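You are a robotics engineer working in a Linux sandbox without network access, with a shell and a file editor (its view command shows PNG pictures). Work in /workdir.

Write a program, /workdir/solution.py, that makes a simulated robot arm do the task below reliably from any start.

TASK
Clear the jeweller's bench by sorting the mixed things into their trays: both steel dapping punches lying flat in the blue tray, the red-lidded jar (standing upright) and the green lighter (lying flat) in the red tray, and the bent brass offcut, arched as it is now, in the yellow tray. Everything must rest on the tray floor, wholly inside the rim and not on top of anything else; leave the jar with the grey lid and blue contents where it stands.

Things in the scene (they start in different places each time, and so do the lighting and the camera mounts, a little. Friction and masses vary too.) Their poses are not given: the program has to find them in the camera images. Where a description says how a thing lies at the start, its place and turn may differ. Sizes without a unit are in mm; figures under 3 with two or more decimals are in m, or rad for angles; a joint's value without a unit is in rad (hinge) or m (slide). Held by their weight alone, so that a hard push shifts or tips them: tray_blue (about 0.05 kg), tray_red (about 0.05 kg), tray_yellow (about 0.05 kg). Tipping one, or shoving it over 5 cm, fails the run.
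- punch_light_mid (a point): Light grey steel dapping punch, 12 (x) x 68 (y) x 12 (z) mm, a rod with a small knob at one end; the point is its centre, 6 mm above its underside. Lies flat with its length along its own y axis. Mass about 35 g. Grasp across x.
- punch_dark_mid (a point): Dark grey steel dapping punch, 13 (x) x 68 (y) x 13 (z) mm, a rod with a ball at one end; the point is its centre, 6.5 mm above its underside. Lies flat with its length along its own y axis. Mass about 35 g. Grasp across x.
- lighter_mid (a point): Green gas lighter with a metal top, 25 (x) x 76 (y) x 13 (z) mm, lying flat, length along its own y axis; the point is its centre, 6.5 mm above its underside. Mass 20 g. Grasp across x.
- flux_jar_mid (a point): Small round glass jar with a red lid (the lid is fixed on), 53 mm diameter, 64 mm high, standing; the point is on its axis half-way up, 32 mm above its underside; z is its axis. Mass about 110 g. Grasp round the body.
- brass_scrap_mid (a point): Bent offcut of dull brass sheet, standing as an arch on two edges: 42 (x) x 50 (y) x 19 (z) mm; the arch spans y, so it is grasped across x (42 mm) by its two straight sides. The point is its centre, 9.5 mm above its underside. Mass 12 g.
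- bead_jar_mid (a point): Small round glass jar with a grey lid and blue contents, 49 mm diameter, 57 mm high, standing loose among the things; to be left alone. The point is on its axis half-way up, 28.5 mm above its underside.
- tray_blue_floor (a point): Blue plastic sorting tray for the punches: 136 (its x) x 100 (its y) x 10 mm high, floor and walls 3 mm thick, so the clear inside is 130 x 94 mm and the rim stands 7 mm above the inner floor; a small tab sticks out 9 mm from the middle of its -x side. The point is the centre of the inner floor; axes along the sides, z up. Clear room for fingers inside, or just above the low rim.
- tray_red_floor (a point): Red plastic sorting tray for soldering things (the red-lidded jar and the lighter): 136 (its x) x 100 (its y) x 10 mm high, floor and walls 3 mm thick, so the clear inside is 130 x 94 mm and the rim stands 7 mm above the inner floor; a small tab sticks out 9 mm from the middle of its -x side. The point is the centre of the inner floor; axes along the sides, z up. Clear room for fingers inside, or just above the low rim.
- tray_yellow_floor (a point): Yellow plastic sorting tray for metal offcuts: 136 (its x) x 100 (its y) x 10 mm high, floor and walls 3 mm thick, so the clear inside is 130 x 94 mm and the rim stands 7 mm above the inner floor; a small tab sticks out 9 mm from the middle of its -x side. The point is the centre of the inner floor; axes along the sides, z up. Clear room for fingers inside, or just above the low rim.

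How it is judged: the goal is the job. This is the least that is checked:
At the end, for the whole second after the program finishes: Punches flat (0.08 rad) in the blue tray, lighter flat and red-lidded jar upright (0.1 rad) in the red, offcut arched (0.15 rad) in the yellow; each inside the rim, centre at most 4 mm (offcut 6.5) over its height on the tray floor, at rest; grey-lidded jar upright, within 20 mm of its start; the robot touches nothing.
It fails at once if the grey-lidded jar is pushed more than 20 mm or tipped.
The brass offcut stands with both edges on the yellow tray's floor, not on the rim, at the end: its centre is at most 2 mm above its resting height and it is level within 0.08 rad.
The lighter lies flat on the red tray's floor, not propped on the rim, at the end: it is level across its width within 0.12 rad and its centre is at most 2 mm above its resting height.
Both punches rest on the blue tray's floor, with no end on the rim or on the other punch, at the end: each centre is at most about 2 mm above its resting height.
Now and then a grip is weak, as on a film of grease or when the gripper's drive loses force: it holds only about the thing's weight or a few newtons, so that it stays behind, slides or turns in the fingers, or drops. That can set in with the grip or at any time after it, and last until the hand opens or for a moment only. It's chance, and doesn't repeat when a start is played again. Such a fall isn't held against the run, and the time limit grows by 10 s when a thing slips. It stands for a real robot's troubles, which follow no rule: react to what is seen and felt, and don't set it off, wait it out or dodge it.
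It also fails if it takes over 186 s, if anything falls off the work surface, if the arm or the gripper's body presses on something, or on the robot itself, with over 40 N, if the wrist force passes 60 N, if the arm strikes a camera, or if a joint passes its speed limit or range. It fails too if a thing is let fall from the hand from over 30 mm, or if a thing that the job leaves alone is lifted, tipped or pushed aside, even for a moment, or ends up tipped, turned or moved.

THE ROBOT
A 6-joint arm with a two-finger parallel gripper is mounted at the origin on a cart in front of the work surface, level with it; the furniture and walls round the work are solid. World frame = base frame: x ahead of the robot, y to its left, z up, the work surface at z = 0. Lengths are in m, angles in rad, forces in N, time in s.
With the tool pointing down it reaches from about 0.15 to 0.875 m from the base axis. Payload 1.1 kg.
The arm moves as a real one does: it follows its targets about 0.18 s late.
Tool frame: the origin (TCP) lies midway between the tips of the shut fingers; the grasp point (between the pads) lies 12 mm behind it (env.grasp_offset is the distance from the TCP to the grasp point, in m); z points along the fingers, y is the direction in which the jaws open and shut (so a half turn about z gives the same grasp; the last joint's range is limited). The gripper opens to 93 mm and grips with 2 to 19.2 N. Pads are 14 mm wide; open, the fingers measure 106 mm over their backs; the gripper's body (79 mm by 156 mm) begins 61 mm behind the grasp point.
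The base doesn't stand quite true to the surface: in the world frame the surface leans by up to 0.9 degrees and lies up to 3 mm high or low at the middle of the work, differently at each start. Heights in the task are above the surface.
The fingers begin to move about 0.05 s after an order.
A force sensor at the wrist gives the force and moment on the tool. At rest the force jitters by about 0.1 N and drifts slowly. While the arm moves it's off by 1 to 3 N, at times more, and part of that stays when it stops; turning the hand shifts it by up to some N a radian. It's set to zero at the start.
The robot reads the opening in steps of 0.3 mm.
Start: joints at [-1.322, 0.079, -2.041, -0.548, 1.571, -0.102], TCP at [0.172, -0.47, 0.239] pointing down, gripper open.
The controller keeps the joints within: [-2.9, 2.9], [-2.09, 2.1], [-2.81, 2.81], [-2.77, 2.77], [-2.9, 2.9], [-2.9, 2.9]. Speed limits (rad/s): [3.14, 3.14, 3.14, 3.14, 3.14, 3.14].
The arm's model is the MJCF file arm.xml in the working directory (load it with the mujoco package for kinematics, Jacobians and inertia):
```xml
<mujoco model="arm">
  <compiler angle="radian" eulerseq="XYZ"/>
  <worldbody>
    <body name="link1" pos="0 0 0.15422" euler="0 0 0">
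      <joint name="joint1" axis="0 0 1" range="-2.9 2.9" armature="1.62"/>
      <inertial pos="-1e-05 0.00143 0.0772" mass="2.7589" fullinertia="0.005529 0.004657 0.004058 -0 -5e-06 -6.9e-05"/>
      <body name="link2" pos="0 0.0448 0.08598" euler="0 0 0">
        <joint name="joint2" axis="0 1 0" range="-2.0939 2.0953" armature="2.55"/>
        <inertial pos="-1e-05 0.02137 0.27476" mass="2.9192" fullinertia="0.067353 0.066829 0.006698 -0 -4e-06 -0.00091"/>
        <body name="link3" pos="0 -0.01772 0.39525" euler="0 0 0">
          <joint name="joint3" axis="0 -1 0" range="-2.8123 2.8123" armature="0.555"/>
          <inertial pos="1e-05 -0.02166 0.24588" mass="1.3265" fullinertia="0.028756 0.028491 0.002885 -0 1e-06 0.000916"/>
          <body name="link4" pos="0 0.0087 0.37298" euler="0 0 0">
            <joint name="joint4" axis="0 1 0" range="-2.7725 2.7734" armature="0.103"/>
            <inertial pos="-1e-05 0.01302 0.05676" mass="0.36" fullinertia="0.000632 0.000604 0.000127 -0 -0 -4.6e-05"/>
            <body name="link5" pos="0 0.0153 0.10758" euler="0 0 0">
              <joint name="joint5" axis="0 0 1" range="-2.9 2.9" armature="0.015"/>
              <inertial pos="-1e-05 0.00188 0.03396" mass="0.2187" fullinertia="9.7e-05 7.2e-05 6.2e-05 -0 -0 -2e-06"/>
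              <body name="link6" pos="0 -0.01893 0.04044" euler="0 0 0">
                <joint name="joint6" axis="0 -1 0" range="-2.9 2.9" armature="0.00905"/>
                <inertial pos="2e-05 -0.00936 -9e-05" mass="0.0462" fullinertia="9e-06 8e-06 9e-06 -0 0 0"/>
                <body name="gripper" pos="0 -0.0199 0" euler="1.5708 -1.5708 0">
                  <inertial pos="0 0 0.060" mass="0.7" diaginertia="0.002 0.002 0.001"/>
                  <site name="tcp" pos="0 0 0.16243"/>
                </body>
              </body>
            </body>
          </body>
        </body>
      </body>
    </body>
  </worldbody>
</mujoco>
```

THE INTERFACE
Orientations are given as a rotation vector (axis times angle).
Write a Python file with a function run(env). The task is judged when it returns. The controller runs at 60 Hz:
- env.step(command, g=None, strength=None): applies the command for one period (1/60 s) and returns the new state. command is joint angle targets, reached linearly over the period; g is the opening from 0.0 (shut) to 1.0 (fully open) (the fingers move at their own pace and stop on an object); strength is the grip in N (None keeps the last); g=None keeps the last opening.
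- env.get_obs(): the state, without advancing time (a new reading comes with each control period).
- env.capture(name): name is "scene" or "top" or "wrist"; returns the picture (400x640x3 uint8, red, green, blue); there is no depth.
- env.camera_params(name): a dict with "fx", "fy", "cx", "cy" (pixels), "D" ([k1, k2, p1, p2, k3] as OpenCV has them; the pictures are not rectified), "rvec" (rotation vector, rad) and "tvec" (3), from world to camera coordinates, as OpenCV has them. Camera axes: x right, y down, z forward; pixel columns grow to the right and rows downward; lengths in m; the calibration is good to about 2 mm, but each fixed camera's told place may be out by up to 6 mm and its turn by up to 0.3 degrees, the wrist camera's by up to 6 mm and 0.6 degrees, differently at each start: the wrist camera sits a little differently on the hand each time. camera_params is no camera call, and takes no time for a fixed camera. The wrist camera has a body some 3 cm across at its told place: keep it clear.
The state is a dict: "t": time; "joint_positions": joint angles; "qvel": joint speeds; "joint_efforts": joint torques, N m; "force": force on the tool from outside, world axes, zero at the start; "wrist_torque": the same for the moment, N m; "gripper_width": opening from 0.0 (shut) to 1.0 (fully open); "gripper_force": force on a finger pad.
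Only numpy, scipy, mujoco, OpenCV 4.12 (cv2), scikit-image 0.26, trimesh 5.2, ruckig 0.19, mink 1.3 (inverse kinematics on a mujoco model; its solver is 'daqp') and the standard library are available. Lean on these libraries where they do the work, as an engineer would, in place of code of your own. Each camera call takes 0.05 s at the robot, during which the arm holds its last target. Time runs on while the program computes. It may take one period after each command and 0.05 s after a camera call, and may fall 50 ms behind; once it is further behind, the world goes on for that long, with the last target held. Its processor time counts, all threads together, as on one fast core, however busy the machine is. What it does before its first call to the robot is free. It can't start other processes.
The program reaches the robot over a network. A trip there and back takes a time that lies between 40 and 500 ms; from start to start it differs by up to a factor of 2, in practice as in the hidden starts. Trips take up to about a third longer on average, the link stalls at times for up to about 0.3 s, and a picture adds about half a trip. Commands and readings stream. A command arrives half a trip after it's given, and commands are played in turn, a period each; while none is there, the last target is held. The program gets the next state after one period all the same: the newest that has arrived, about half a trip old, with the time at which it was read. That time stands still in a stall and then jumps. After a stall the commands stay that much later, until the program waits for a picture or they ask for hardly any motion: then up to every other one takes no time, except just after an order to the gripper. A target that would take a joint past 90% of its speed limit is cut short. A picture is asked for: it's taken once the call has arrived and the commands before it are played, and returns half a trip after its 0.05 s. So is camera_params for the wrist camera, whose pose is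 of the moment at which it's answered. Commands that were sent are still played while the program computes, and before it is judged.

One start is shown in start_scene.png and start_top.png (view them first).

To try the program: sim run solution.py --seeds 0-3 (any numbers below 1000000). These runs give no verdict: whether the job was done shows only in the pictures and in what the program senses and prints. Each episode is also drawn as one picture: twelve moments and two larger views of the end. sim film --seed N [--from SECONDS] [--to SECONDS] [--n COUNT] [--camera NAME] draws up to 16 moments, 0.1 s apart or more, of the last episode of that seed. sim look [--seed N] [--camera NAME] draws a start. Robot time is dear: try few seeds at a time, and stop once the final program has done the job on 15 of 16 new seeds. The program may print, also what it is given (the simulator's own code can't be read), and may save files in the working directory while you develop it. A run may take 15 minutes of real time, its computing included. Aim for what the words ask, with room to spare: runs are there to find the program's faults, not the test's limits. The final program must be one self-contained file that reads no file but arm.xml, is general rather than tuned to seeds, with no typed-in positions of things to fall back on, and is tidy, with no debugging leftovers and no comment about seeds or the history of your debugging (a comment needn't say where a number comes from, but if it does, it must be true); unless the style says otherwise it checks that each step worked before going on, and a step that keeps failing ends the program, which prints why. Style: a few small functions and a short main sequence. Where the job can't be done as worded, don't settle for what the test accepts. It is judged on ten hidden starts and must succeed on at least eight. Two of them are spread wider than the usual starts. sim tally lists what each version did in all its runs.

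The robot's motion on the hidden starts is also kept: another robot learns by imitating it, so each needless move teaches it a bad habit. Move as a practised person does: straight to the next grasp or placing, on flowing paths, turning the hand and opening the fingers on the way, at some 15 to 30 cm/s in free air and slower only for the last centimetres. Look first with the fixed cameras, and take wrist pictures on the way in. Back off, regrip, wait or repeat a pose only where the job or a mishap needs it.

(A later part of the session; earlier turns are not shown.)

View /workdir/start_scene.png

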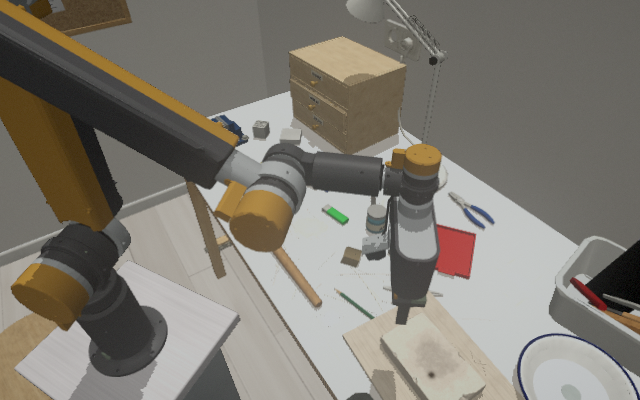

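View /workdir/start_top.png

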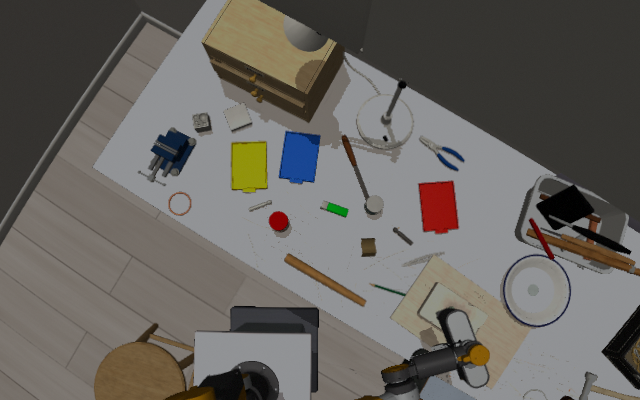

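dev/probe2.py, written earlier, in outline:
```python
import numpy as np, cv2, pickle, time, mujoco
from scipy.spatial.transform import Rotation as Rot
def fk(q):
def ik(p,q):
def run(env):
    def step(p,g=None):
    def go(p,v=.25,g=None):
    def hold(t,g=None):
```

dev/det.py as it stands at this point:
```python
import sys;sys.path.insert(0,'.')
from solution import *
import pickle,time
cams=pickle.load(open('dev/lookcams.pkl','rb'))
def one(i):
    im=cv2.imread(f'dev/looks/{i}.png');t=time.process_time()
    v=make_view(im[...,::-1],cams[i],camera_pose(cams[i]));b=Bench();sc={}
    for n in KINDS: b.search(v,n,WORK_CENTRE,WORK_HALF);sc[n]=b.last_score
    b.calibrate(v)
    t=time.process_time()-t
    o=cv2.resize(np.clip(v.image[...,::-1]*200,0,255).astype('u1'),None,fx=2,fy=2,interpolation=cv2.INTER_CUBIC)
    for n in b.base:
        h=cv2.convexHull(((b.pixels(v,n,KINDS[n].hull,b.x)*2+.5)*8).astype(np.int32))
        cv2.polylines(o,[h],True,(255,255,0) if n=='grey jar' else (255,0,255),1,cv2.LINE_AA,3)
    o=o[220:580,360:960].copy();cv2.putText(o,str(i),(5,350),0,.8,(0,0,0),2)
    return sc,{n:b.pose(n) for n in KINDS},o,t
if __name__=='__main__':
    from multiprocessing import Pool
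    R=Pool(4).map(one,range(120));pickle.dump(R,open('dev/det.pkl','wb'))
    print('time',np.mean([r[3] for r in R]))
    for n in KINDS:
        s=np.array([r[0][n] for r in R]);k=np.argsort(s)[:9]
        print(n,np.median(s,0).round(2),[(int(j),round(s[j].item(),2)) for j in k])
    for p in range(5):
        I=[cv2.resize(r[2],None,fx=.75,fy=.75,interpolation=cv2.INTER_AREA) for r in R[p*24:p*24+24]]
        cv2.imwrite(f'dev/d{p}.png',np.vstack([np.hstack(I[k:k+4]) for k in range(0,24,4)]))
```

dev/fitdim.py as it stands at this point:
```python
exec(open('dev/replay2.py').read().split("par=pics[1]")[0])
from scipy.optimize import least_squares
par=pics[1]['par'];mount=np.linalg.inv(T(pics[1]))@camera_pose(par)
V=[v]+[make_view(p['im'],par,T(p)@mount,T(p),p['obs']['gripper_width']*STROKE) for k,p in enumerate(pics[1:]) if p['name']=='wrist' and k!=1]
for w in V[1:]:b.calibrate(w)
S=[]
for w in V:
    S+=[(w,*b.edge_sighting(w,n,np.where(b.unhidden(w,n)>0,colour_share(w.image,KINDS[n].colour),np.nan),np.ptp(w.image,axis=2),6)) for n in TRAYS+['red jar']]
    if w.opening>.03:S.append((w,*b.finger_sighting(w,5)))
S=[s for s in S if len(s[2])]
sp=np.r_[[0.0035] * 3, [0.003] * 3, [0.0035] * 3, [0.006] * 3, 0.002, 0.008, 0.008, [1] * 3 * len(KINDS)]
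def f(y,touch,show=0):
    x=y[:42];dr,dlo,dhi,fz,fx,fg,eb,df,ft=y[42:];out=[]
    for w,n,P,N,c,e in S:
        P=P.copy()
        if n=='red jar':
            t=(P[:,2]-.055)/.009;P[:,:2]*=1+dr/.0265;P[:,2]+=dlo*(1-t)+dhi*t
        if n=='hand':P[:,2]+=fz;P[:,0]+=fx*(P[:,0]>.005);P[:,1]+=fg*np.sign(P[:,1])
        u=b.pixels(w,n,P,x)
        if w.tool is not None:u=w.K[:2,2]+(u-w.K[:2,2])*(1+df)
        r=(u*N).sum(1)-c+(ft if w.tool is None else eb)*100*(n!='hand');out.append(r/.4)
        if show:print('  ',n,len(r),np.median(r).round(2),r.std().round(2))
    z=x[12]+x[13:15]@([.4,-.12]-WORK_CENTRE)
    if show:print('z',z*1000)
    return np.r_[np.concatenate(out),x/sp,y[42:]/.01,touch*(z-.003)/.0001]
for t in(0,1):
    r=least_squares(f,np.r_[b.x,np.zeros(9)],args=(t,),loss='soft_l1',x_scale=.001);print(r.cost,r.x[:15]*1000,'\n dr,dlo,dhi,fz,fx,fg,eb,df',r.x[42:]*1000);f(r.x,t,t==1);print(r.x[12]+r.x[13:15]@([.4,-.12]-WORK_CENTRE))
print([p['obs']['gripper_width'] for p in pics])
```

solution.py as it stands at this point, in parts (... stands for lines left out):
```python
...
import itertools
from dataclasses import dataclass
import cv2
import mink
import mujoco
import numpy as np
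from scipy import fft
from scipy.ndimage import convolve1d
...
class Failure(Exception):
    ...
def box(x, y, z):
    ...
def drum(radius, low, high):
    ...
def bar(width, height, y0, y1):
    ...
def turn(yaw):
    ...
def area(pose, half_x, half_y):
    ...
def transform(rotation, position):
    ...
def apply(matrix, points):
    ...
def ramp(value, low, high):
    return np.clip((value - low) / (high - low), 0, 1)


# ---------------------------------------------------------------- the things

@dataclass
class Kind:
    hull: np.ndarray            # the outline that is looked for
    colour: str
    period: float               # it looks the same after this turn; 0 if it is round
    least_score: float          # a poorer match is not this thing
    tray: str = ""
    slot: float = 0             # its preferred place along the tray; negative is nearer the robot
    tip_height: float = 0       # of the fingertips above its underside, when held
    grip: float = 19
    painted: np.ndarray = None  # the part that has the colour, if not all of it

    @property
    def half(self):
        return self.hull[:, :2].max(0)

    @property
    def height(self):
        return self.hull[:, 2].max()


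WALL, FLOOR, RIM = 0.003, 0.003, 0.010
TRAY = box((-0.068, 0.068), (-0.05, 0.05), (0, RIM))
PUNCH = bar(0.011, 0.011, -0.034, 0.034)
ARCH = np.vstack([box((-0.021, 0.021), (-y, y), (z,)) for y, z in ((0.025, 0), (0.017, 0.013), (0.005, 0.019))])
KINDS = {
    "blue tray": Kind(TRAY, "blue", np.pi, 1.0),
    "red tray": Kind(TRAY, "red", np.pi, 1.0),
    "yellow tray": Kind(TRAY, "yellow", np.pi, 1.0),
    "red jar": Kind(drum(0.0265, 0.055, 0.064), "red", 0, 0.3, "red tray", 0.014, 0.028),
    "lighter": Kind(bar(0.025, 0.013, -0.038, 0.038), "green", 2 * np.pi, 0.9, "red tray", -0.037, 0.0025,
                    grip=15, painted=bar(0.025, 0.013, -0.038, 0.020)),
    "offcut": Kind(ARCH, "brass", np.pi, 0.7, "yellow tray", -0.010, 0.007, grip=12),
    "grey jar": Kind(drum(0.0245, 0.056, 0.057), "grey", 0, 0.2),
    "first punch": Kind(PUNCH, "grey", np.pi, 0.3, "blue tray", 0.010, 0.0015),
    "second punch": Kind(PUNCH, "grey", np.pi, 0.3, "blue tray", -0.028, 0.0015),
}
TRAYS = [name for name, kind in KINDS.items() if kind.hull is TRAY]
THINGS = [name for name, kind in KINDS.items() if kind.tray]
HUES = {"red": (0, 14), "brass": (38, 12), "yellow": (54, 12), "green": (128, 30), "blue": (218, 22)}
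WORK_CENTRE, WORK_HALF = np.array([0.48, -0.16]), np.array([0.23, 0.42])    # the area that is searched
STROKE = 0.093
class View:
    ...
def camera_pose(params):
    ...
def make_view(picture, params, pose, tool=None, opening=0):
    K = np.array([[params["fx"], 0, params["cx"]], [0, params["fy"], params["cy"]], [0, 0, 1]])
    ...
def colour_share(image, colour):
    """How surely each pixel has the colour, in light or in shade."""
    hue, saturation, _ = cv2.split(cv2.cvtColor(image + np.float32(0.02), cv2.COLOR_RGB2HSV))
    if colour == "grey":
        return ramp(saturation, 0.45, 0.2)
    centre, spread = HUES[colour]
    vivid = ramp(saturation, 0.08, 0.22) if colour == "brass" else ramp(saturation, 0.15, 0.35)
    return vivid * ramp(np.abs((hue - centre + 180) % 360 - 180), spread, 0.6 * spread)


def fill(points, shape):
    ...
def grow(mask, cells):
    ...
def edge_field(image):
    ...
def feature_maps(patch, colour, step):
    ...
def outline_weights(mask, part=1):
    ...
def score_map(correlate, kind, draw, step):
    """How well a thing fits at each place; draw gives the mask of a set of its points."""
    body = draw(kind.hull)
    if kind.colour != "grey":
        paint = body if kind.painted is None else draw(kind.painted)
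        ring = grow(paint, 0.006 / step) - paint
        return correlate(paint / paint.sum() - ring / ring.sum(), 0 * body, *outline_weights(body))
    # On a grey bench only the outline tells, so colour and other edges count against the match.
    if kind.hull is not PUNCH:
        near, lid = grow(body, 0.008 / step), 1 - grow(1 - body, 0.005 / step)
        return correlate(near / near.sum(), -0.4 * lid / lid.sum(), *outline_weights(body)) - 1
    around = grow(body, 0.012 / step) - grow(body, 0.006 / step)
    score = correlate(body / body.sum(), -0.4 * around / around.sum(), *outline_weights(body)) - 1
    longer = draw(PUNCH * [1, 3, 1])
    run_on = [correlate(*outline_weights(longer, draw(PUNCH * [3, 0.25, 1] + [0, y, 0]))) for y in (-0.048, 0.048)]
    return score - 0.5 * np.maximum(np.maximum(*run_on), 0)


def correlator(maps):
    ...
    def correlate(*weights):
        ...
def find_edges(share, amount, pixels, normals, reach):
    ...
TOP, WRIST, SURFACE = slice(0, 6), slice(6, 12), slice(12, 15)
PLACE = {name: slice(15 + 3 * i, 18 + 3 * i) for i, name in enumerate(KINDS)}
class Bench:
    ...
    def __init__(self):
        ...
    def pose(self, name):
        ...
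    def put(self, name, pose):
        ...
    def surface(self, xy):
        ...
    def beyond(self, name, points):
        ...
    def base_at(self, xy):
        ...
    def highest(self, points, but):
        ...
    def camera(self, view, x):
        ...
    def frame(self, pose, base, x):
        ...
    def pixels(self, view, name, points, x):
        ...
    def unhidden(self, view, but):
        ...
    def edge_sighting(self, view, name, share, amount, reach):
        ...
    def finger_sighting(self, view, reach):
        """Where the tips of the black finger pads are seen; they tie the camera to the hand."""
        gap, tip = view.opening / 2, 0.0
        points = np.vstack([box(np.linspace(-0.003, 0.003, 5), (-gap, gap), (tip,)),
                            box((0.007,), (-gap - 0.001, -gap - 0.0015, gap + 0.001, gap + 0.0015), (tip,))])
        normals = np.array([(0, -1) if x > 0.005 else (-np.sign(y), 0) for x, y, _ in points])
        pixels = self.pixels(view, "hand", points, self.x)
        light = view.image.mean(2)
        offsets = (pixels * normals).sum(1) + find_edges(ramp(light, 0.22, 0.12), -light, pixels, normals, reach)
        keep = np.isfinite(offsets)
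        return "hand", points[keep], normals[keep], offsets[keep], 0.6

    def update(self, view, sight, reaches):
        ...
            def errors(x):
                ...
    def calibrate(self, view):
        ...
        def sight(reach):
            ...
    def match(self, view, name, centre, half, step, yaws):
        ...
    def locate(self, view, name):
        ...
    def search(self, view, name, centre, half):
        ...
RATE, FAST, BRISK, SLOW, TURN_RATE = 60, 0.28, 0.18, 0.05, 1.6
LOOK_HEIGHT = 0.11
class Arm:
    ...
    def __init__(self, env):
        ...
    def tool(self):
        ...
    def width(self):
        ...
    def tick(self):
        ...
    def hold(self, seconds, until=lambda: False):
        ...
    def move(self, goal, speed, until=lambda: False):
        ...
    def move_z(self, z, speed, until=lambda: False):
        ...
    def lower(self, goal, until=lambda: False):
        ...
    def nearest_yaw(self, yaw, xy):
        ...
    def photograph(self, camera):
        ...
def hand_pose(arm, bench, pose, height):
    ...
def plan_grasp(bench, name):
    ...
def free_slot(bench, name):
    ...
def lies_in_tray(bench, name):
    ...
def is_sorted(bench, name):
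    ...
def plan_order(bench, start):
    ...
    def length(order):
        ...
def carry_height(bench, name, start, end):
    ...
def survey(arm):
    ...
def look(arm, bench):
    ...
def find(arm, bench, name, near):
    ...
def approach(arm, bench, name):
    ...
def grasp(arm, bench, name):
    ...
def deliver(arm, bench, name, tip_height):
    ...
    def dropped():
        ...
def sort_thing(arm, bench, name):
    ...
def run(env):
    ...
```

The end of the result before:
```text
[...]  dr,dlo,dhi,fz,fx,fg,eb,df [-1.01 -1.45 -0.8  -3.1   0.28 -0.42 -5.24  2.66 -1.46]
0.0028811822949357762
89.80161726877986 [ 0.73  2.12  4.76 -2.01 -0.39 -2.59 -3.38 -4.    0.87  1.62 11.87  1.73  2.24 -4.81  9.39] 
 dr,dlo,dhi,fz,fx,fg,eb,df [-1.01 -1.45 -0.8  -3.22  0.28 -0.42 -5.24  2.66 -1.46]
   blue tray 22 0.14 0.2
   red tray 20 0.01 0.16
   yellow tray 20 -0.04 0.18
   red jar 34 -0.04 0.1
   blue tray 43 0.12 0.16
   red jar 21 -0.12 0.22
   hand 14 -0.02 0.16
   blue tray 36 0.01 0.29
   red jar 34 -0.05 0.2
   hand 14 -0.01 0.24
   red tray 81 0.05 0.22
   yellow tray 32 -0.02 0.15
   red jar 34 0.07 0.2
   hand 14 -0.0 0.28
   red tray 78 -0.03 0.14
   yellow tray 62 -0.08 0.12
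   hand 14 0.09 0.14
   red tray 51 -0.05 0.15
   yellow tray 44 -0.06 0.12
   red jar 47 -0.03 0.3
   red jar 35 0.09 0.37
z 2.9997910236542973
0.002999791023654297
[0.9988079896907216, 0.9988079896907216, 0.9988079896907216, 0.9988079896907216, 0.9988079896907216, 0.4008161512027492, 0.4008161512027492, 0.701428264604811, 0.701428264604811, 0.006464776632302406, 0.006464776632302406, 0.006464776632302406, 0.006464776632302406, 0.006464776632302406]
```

```bash
cd /workdir; python - <<'E'
s=open('dev/fitdim.py').read()
s=s.replace("+(ft if w.tool is None else eb)*100*(n!='hand')","").replace("eb,df,ft=y","tx,ty,tz=y").replace("        if w.tool is not None:u=w.K[:2,2]+(u-w.K[:2,2])*(1+df)\n","")
s=s.replace("        if n=='hand':","        if n in TRAYS:P*=1+np.array([tx/.068,ty/.05,tz/.01])\n        if n=='hand':").replace("eb,df'","tx,ty,tz'").replace("t==1","0")
open('dev/fitdim.py','w').write(s)
E
python dev/fitdim.py
```

```text
97.08470822856992 [ 0.18  2.41  5.3  -1.83 -0.05 -2.33 -3.27 -3.77  1.6   2.18 11.59  1.73  2.47 -4.29  9.64] 
 dr,dlo,dhi,fz,fx,fg,tx,ty,tz [-1.33 -1.75 -1.13 -2.46 -0.18 -0.33 -0.41 -0.39 -0.48]
0.0032021344709571072
97.08775198779868 [ 0.18  2.43  5.49 -1.84 -0.05 -2.33 -3.27 -3.82  1.8   2.18 11.59  1.73  2.27 -4.28  9.64] 
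 dr,dlo,dhi,fz,fx,fg,tx,ty,tz [-1.33 -1.74 -1.13 -2.26 -0.18 -0.33 -0.41 -0.39 -0.48]
0.003000303012057679
[0.9988079896907216, 0.9988079896907216, 0.9988079896907216, 0.9988079896907216, 0.9988079896907216, 0.4008161512027492, 0.4008161512027492, 0.701428264604811, 0.701428264604811, 0.006464776632302406, 0.006464776632302406, 0.006464776632302406, 0.006464776632302406, 0.006464776632302406]
```

```bash
cd /workdir; python - <<'E'
s=open('solution.py').read()
s=s.replace("TRAY = box((-0.068, 0.068), (-0.05, 0.05), (0, RIM))","TRAY = box((-0.0676, 0.0676), (-0.0496, 0.0496), (0, 0.0095))")
s=s.replace("drum(0.0265, 0.055, 0.064)","drum(0.0252, 0.0533, 0.0629)").replace("gap, tip = view.opening / 2, 0.0","gap, tip = view.opening / 2 - 0.0003, -0.0023").replace("box((0.007,)","box((0.0068,)")
open('solution.py','w').write(s)
E
cat > dev/hooks.py <<'E'

# ---- dev hooks
import pickle as _pk, time as _tm
_run=run;_L=dict(steps=[],pics=[],ev=[],touch=[]);_S={}
class _Env:
    def __init__(s,e):s.e=e
    def get_obs(s):return s.e.get_obs()
    def camera_params(s,n):p=s.e.camera_params(n);_L[n]=p;return p
    def step(s,q,g=None,st=None):o=s.e.step(q,g,st);_L['steps'].append((np.array(q),g,o));return o
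    def capture(s,n):im=s.e.capture(n);_L['pics'].append(dict(name=n,im=im,obs=s.e.get_obs()));return im
def _t():return _S['arm'].obs['t']
_ai=Arm.__init__
def _i(s,e):_ai(s,e);_S['arm']=s;_L['mount']=s.mount
Arm.__init__=_i
_loc=Bench.locate
def _l(s,v,n):
    _S['b']=s;p=s.pose(n);r=_loc(s,v,n)
    if v.tool is not None or not r:print(f"{_t():6.1f} locate {n} {r} {s.last_score:.2f} d={np.round((s.pose(n)-p)*[1000,1000,57],1)} at {s.pose(n).round(3)}")
    _L['ev'].append(dict(pic=len(_L['pics'])-1,name=n,ok=r,x=s.x.copy(),cov=s.cov.copy(),base=dict(s.base),score=s.last_score));return r
Bench.locate=_l
_g=grasp
def grasp(arm,b,n):
    k=len(_L['steps']);r=_g(arm,b,n);F=np.array([s[2]['force'] for s in _L['steps'][k:]])
    print(f"{_t():6.1f} grasp {n} h={r and round(r*1000,1)} w={arm.width()*1000:.1f} f={arm.obs['gripper_force']:.1f} F={np.abs(F-F[0]).max(0).round(1)} z={np.round(np.array(b.surface(arm.target[:2]))*1000,1)}")
    _L['touch'].append([arm.target[:2].copy(),b.surface(arm.target[:2])[0],n]);return r
_d=deliver
def deliver(arm,b,n,*a):
    k=len(_L['steps']);r=_d(arm,b,n,*a);O=[s[2] for s in _L['steps'][k:]];F=np.array([o['force'] for o in O]);w=[o['gripper_width']*93 for o in O[:-9] or O];f=[o['gripper_force'] for o in O[:-9] or O]
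    print(f"{_t():6.1f} deliver {n} {r} w={min(w):.1f}..{max(w):.1f} f={min(f):.1f}..{max(f):.1f} F={np.abs(F-F[0]).max(0).round(1)}");return r
def run(env):
    np.set_printoptions(suppress=True,precision=3,linewidth=200)
    try:
        _run(_Env(env));arm,b=_S['arm'],_S['b'];print('done',_t(),(b.x[:15]*1000).round(1))
        if TOUCH:
            arm.opening=0
            T=sorted(_L['touch'],key=lambda t:t[0][1])
            for t in (T[0],T[len(T)//2],T[-1]):
                z=b.surface(t[0])[0];arm.move(np.r_[t[0],.09,-1.],FAST);arm.lower(np.r_[t[0],z+.003,-1.]);arm.hold(.4);f0=arm.obs['force'][2]
                arm.move_z(z-.004,.003,lambda:arm.obs['force'][2]-f0>2);zt=arm.tool()[2,3];t.append(zt);arm.move_z(.09,BRISK)
                print('touch',t[2],t[0],'at-grasp err %.2f final err %.2f'%((t[1]-zt)*1000,(z-zt)*1000))
            arm.hold(.6)
    finally:_pk.dump(_L,open(f'dev/log_{_tm.time():.0f}_{int(1e6*abs(_L["top"]["tvec"][0]))}.pkl','wb'))
E
cat > dev/mk.sh <<'E'
cat solution.py dev/hooks.py > dev/try.py; echo "TOUCH=$1" >> dev/try.py
E
sh dev/mk.sh 1; time sim run dev/try.py --seeds 1
```

```text
seed 1: ran (62.28 s, 1.3 s of it while the program computed)
  peaks (forces smoothed over 0.04 s; joint_speed as a share of its limit): {'wrist_N': 17.81, 'joint_speed': 0.64}
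  printed:
       3.3 locate offcut True 1.35 d=[-0.8 -0.  -0. ] at [ 0.387 -0.348  0.82 ]
       5.1 grasp offcut h=8.6 w=37.6 f=11.8 F=[1.2 1.2 0.7] z=[-0.4  1.1]
       8.0 deliver offcut True w=37.6..37.6 f=11.8..11.8 F=[1.9 2.4 2.4]
       9.5 locate offcut True 1.36 d=[-2.  0. -0.] at [ 0.604 -0.073  0.116]
      11.0 locate second punch True 0.63 d=[ 0.8 -0.8 -0. ] at [ 0.541 -0.179  0.876]
      12.8 grasp second punch h=2.1 w=10.5 f=19.0 F=[1.2 1.5 1.4] z=[-1.2  0.4]
      15.5 deliver second punch True w=10.5..10.5 f=19.0..19.0 F=[1.6 2.1 1.7]
      17.1 locate second punch True 0.48 d=[0. 0. 0.] at [ 0.563  0.116 -0.078]
      19.5 locate lighter True 1.58 d=[ 0.  -0.8 -0. ] at [0.498 0.011 5.252]
      21.3 grasp lighter h=3.1 w=23.7 f=14.9 F=[0.9 1.3 1.3] z=[-1.3  0.4]
      24.5 deliver lighter True w=23.7..23.7 f=14.9..14.9 F=[1.7 2.7 2.3]
      26.0 locate lighter True 1.20 d=[-0.  2.  0.] at [ 0.5   -0.413  0.08 ]
      27.6 locate first punch True 0.70 d=[-0.   0.  -2.7] at [ 0.447 -0.29  -0.047]
      29.3 grasp first punch h=2.0 w=11.7 f=19.4 F=[1.1 1.3 1.2] z=[-0.2  0.3]
      30.3 deliver first punch False w=0.6..12.0 f=0.0..19.0 F=[1.  0.9 1.5]
    the first punch got away
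      31.5 locate first punch True 0.73 d=[ 1.   0.  -3.4] at [ 0.446 -0.29  -0.06 ]
      32.7 locate first punch True 0.67 d=[-0.   0.4 -0. ] at [ 0.446 -0.289 -0.06 ]
      34.4 grasp first punch h=2.0 w=11.7 f=19.5 F=[1.1 1.3 1.4] z=[-0.2  0.3]
      37.6 deliver first punch True w=11.7..11.7 f=19.0..19.0 F=[1.7 2.1 2.3]
      39.2 locate first punch True 0.44 d=[-0.  1. -0.] at [ 0.601  0.114 -0.075]
      40.8 locate red jar True 1.80 d=[0. 0. 0.] at [0.449 0.076 0.006]
      42.4 grasp red jar h=28.5 w=50.8 f=20.1 F=[0.9 1.2 2. ] z=[-0.4  0.3]
      45.9 deliver red jar True w=50.8..50.8 f=19.0..19.0 F=[2.5 1.4 2.9]
      47.3 locate red jar True 1.03 d=[-0.  1.  0.] at [ 0.55 -0.41  0.08]
    all sorted
    done 47.2833 [  3.2  -1.3   0.1   1.5   3.   -0.9   3.4  -2.1   1.4   5.5   5.2  -1.6  -0.6 -13.1  -0.7]
    touch offcut [ 0.387 -0.348] at-grasp err -1.60 final err -0.47
    touch second punch [ 0.541 -0.179] at-grasp err -0.27 final err -0.48
    touch red jar [0.449 0.076] at-grasp err -0.45 final err -0.45
seed 1 drawn, picture: /workdir/pics/film_4_1.png
1 run

real	3m26.127s
user	0m0.062s
sys	0m0.034s
```

View /workdir/pics/film_4_1.png

```bash
cd /workdir; cat > dev/show.py <<'E'
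import sys,glob;sys.path.insert(0,'.');sys.path.insert(0,'dev')
from solution import *
from probe2 import fk
import pickle
def load(k):return pickle.load(open(sorted(glob.glob('dev/log_*'))[k],'rb'))
def view(L,i):
    p=L['pics'][i]
    if p['name']=='top':return make_view(p['im'],L['top'],camera_pose(L['top']))
    T=transform(*fk(p['obs']['joint_positions'])[::-1]);return make_view(p['im'],L['wrist'],T@L['mount'],T,p['obs']['gripper_width']*STROKE)
if __name__=='__main__':
    L=load(int(sys.argv[1]));O=[]
    for i,p in enumerate(L['pics']):
        E=[e for e in L['ev'] if e['pic']==i]
        if not E:continue
        e=E[-1];v=view(L,i);b=Bench();b.x=e['x'];b.base=e['base']
        o=np.clip(v.image[...,::-1]*200,0,255).astype('u1').copy()
        for n in b.base:
            u=b.pixels(v,n,KINDS[n].hull,b.x)
            if np.abs(u).max()<1500:cv2.polylines(o,[cv2.convexHull((u*8).astype(np.int32))],True,(255,0,255),1,cv2.LINE_AA,3)
        o=o[50:330,110:530].copy();cv2.putText(o,f"{p['obs']['t']:.1f} {e['name']} {e['score']:.2f}",(5,20),0,.6,(0,120,0),2);O.append(o)
    O+=[O[0]*0]*(-len(O)%4)
    cv2.imwrite('dev/m.png',np.vstack([np.hstack(O[k:k+4]) for k in range(0,len(O),4)]))
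E
python dev/show.py -1
```

View /workdir/dev/m.png

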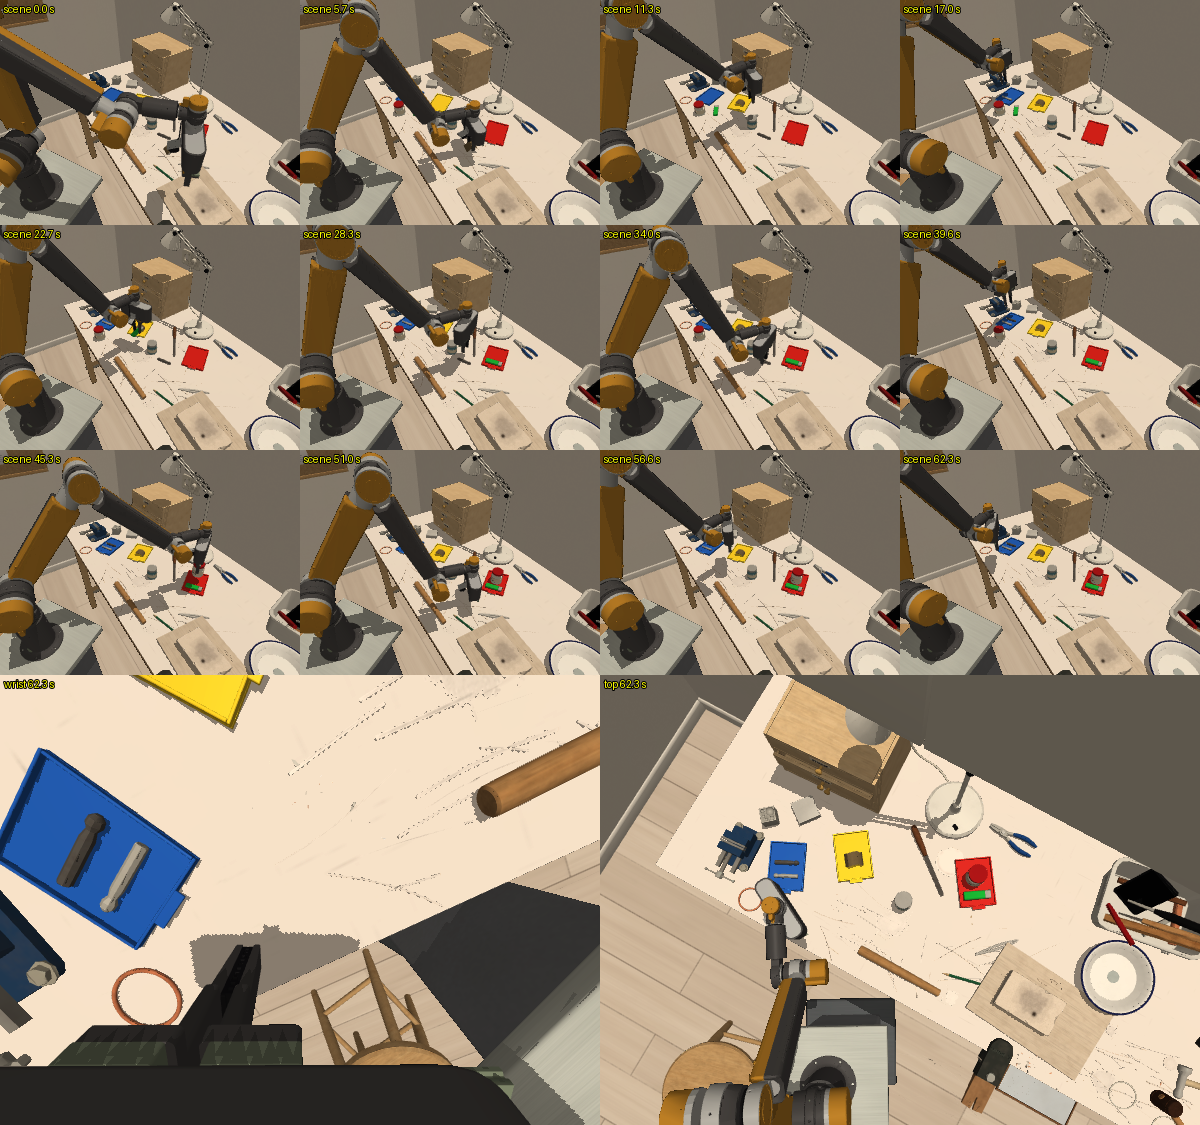

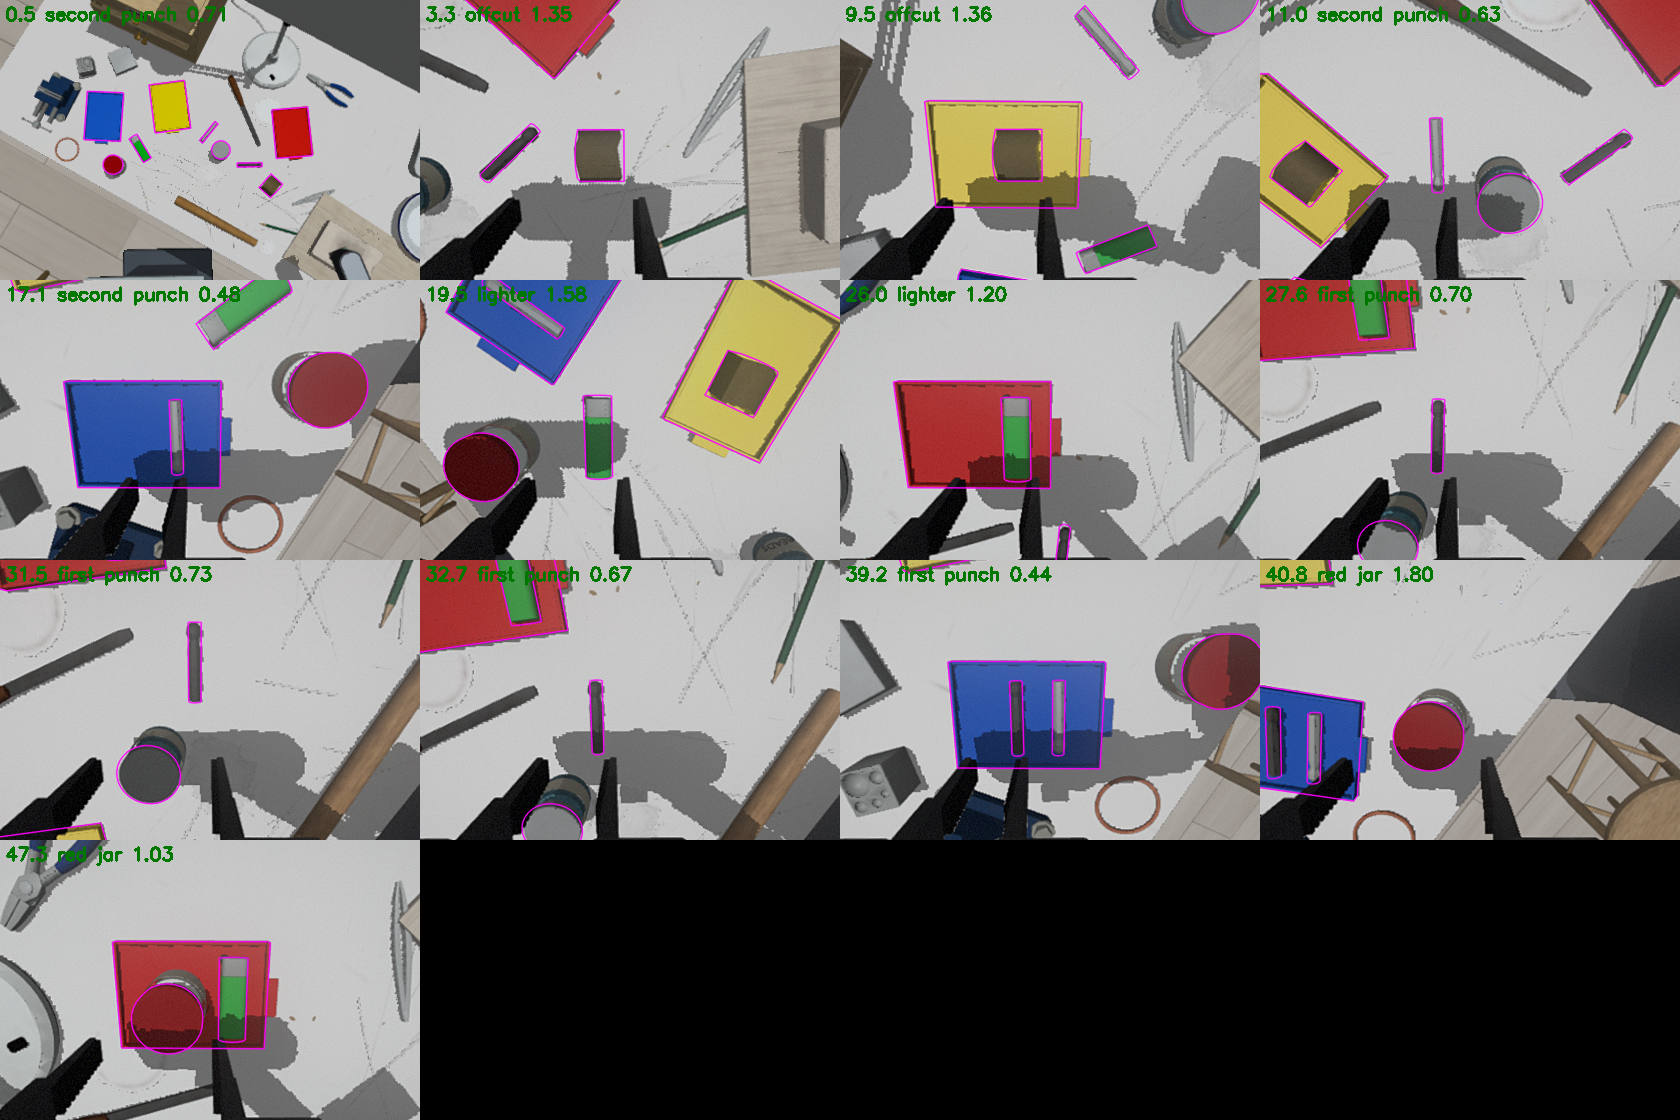

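```bash
cd /workdir; python - <<'E'
s=open('solution.py').read()
s=s.replace("""    score = correlate(body / body.sum(), -0.4""","""    core = draw(PUNCH * [0.4, 0.9, 1])
    score = correlate(core / core.sum(), -0.4""")
s=s.replace("""    hue, saturation, _ = cv2.split(cv2.cvtColor(image + np.float32(0.02), cv2.COLOR_RGB2HSV))
""","""    floor = np.float32(0.12 if colour == "grey" else 0.02)      # keeps noise in the dark from passing for colour
    hue, saturation, _ = cv2.split(cv2.cvtColor(image + floor, cv2.COLOR_RGB2HSV))
""")
open('solution.py','w').write(s)
E
cat > dev/fp.py <<'E'
from show import *
def job(k):
  L=load(k);out=[]
  for i,p in enumerate(L['pics']):
    E=[e for e in L['ev'] if e['pic']==i]
    if not E or p['name']=='top':continue
    e=E[-1];v=view(L,i);n=e['name']
    def mk():
        b=Bench();b.x=e['x'].copy();b.cov=e['cov'].copy();b.base=dict(e['base']);return b
    b=mk();b.locate(v,n);true=b.last_score
    b=mk();c=b.pose(n)[:2];b.base.pop(n,0);b.search(v,n,v.tool[:2,3]+[.03,.02],.14);wide=(round(b.last_score,2),round(np.linalg.norm(b.pose(n)[:2]-c)*1000))
    F={}
    for m in('first punch','red jar','offcut','lighter'):
        b=mk()
        if m not in b.base:continue
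        u=b.pixels(v,m,KINDS[m].hull*[1.3,1.15,1],b.x);w=View(v.image.copy(),v.K,v.pose,v.tool,v.opening)
        if np.abs(u).max()<1000:
            mask=np.zeros((400,640),'u1');cv2.fillConvexPoly(mask,cv2.convexHull(u.astype(np.int32)),1)
            w.image=cv2.inpaint(np.clip(w.image*180,0,255).astype('u1'),mask,3,cv2.INPAINT_TELEA).astype('f')/180
        del b.base[m];b.search(w,m,v.tool[:2,3],.14);F[m]=(round(b.last_score,2),b.pose(m)[:2].round(2).tolist())
    out.append(f"{k} {p['obs']['t']:.1f} {n} {true:.2f} wide {wide} false {F}")
  return '\n'.join(out)
from multiprocessing import Pool
print('\n'.join(Pool(4).map(job,map(int,sys.argv[1:]))))
E
OMP_NUM_THREADS=1 python dev/fp.py -1;OMP_NUM_THREADS=1 python dev/det.py
```

View /workdir/dev/d3.png

```text
-1 3.3 offcut 1.34 wide (1.33, 0) false {'first punch': (0.33, [0.35, -0.44]), 'red jar': (0.55, [0.48, -0.43]), 'offcut': (0.33, [0.36, -0.33]), 'lighter': (0.41, [0.27, -0.38])}
-1 9.5 offcut 1.37 wide (1.37, 0) false {'first punch': (0.27, [0.69, -0.07]), 'red jar': (0.31, [0.71, -0.07]), 'offcut': (0.43, [0.61, -0.04]), 'lighter': (0.42, [0.61, -0.01])}
-1 11.0 second punch 0.63 wide (0.63, 1) false {'first punch': (0.2, [0.59, -0.13]), 'red jar': (0.24, [0.64, -0.12]), 'offcut': (0.29, [0.57, -0.11]), 'lighter': (0.35, [0.59, -0.11])}
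-1 17.1 second punch 0.62 wide (0.63, 0) false {'first punch': (0.21, [0.48, 0.13]), 'red jar': (0.19, [0.54, 0.09]), 'offcut': (0.42, [0.63, 0.08]), 'lighter': (0.4, [0.56, 0.08])}
-1 19.5 lighter 1.59 wide (1.57, 0) false {'first punch': (0.25, [0.45, 0.11]), 'red jar': (0.25, [0.47, 0.06]), 'offcut': (0.27, [0.45, 0.07]), 'lighter': (0.33, [0.49, 0.02])}
-1 26.0 lighter 1.21 wide (1.55, 2) false {'first punch': (0.51, [0.53, -0.31]), 'red jar': (0.44, [0.53, -0.44]), 'offcut': (0.36, [0.5, -0.44]), 'lighter': (0.34, [0.5, -0.38])}
-1 27.6 first punch 0.70 wide (0.68, 1) false {'first punch': (0.51, [0.53, -0.31]), 'red jar': (0.56, [0.53, -0.38]), 'offcut': (0.36, [0.53, -0.34]), 'lighter': (0.39, [0.5, -0.38])}
-1 31.5 first punch 0.73 wide (0.73, 1) false {'first punch': (0.27, [0.46, -0.22]), 'red jar': (0.71, [0.54, -0.37]), 'offcut': (0.37, [0.54, -0.33]), 'lighter': (0.21, [0.46, -0.21])}
-1 32.7 first punch 0.67 wide (0.67, 1) false {'first punch': (0.47, [0.53, -0.31]), 'red jar': (0.59, [0.53, -0.38]), 'offcut': (0.34, [0.49, -0.39]), 'lighter': (0.4, [0.51, -0.37])}
-1 39.2 first punch 0.59 wide (0.59, 0) false {'first punch': (0.69, [0.72, 0.05]), 'red jar': (0.32, [0.61, 0.08]), 'offcut': (0.42, [0.63, 0.08]), 'lighter': (0.4, [0.56, 0.08])}
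-1 40.8 red jar 1.80 wide (1.8, 0) false {'first punch': (0.2, [0.46, 0.16]), 'red jar': (0.22, [0.4, 0.04]), 'offcut': (0.31, [0.54, 0.09]), 'lighter': (0.26, [0.53, 0.1])}
-1 47.3 red jar 1.03 wide (1.0, 1) false {'first punch': (0.44, [0.55, -0.3]), 'red jar': (0.56, [0.57, -0.44]), 'offcut': (0.37, [0.58, -0.43]), 'lighter': (0.46, [0.56, -0.45])}
time 1.1672249606916665
blue tray 1.55 [(18, 1.41), (59, 1.47), (10, 1.47), (99, 1.48), (43, 1.49), (37, 1.5), (57, 1.5), (110, 1.5), (111, 1.5)]
red tray 1.53 [(99, 1.4), (7, 1.43), (5, 1.45), (48, 1.46), (110, 1.46), (52, 1.47), (56, 1.47), (111, 1.47), (49, 1.47)]
yellow tray 1.51 [(94, 1.38), (99, 1.39), (87, 1.42), (66, 1.44), (0, 1.44), (119, 1.44), (27, 1.45), (18, 1.45), (20, 1.45)]
red jar 1.65 [(112, 1.58), (55, 1.58), (43, 1.58), (5, 1.58), (9, 1.59), (114, 1.59), (82, 1.59), (89, 1.59), (73, 1.59)]
lighter 1.6 [(64, 1.48), (22, 1.51), (114, 1.52), (56, 1.52), (71, 1.53), (53, 1.53), (61, 1.53), (29, 1.54), (67, 1.54)]
offcut 1.46 [(79, 0.67), (71, 1.25), (54, 1.3), (81, 1.31), (117, 1.32), (45, 1.34), (41, 1.34), (90, 1.34), (78, 1.34)]
grey jar 0.57 [(82, 0.38), (64, 0.39), (24, 0.42), (15, 0.45), (56, 0.45), (34, 0.48), (3, 0.48), (2, 0.48), (44, 0.48)]
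first punch 0.74 [(44, 0.44), (55, 0.53), (67, 0.56), (68, 0.57), (100, 0.62), (52, 0.63), (87, 0.64), (6, 0.64), (97, 0.65)]
second punch 0.64 [(27, 0.46), (76, 0.49), (23, 0.51), (67, 0.52), (52, 0.52), (65, 0.52), (4, 0.54), (111, 0.54), (7, 0.54)]
```

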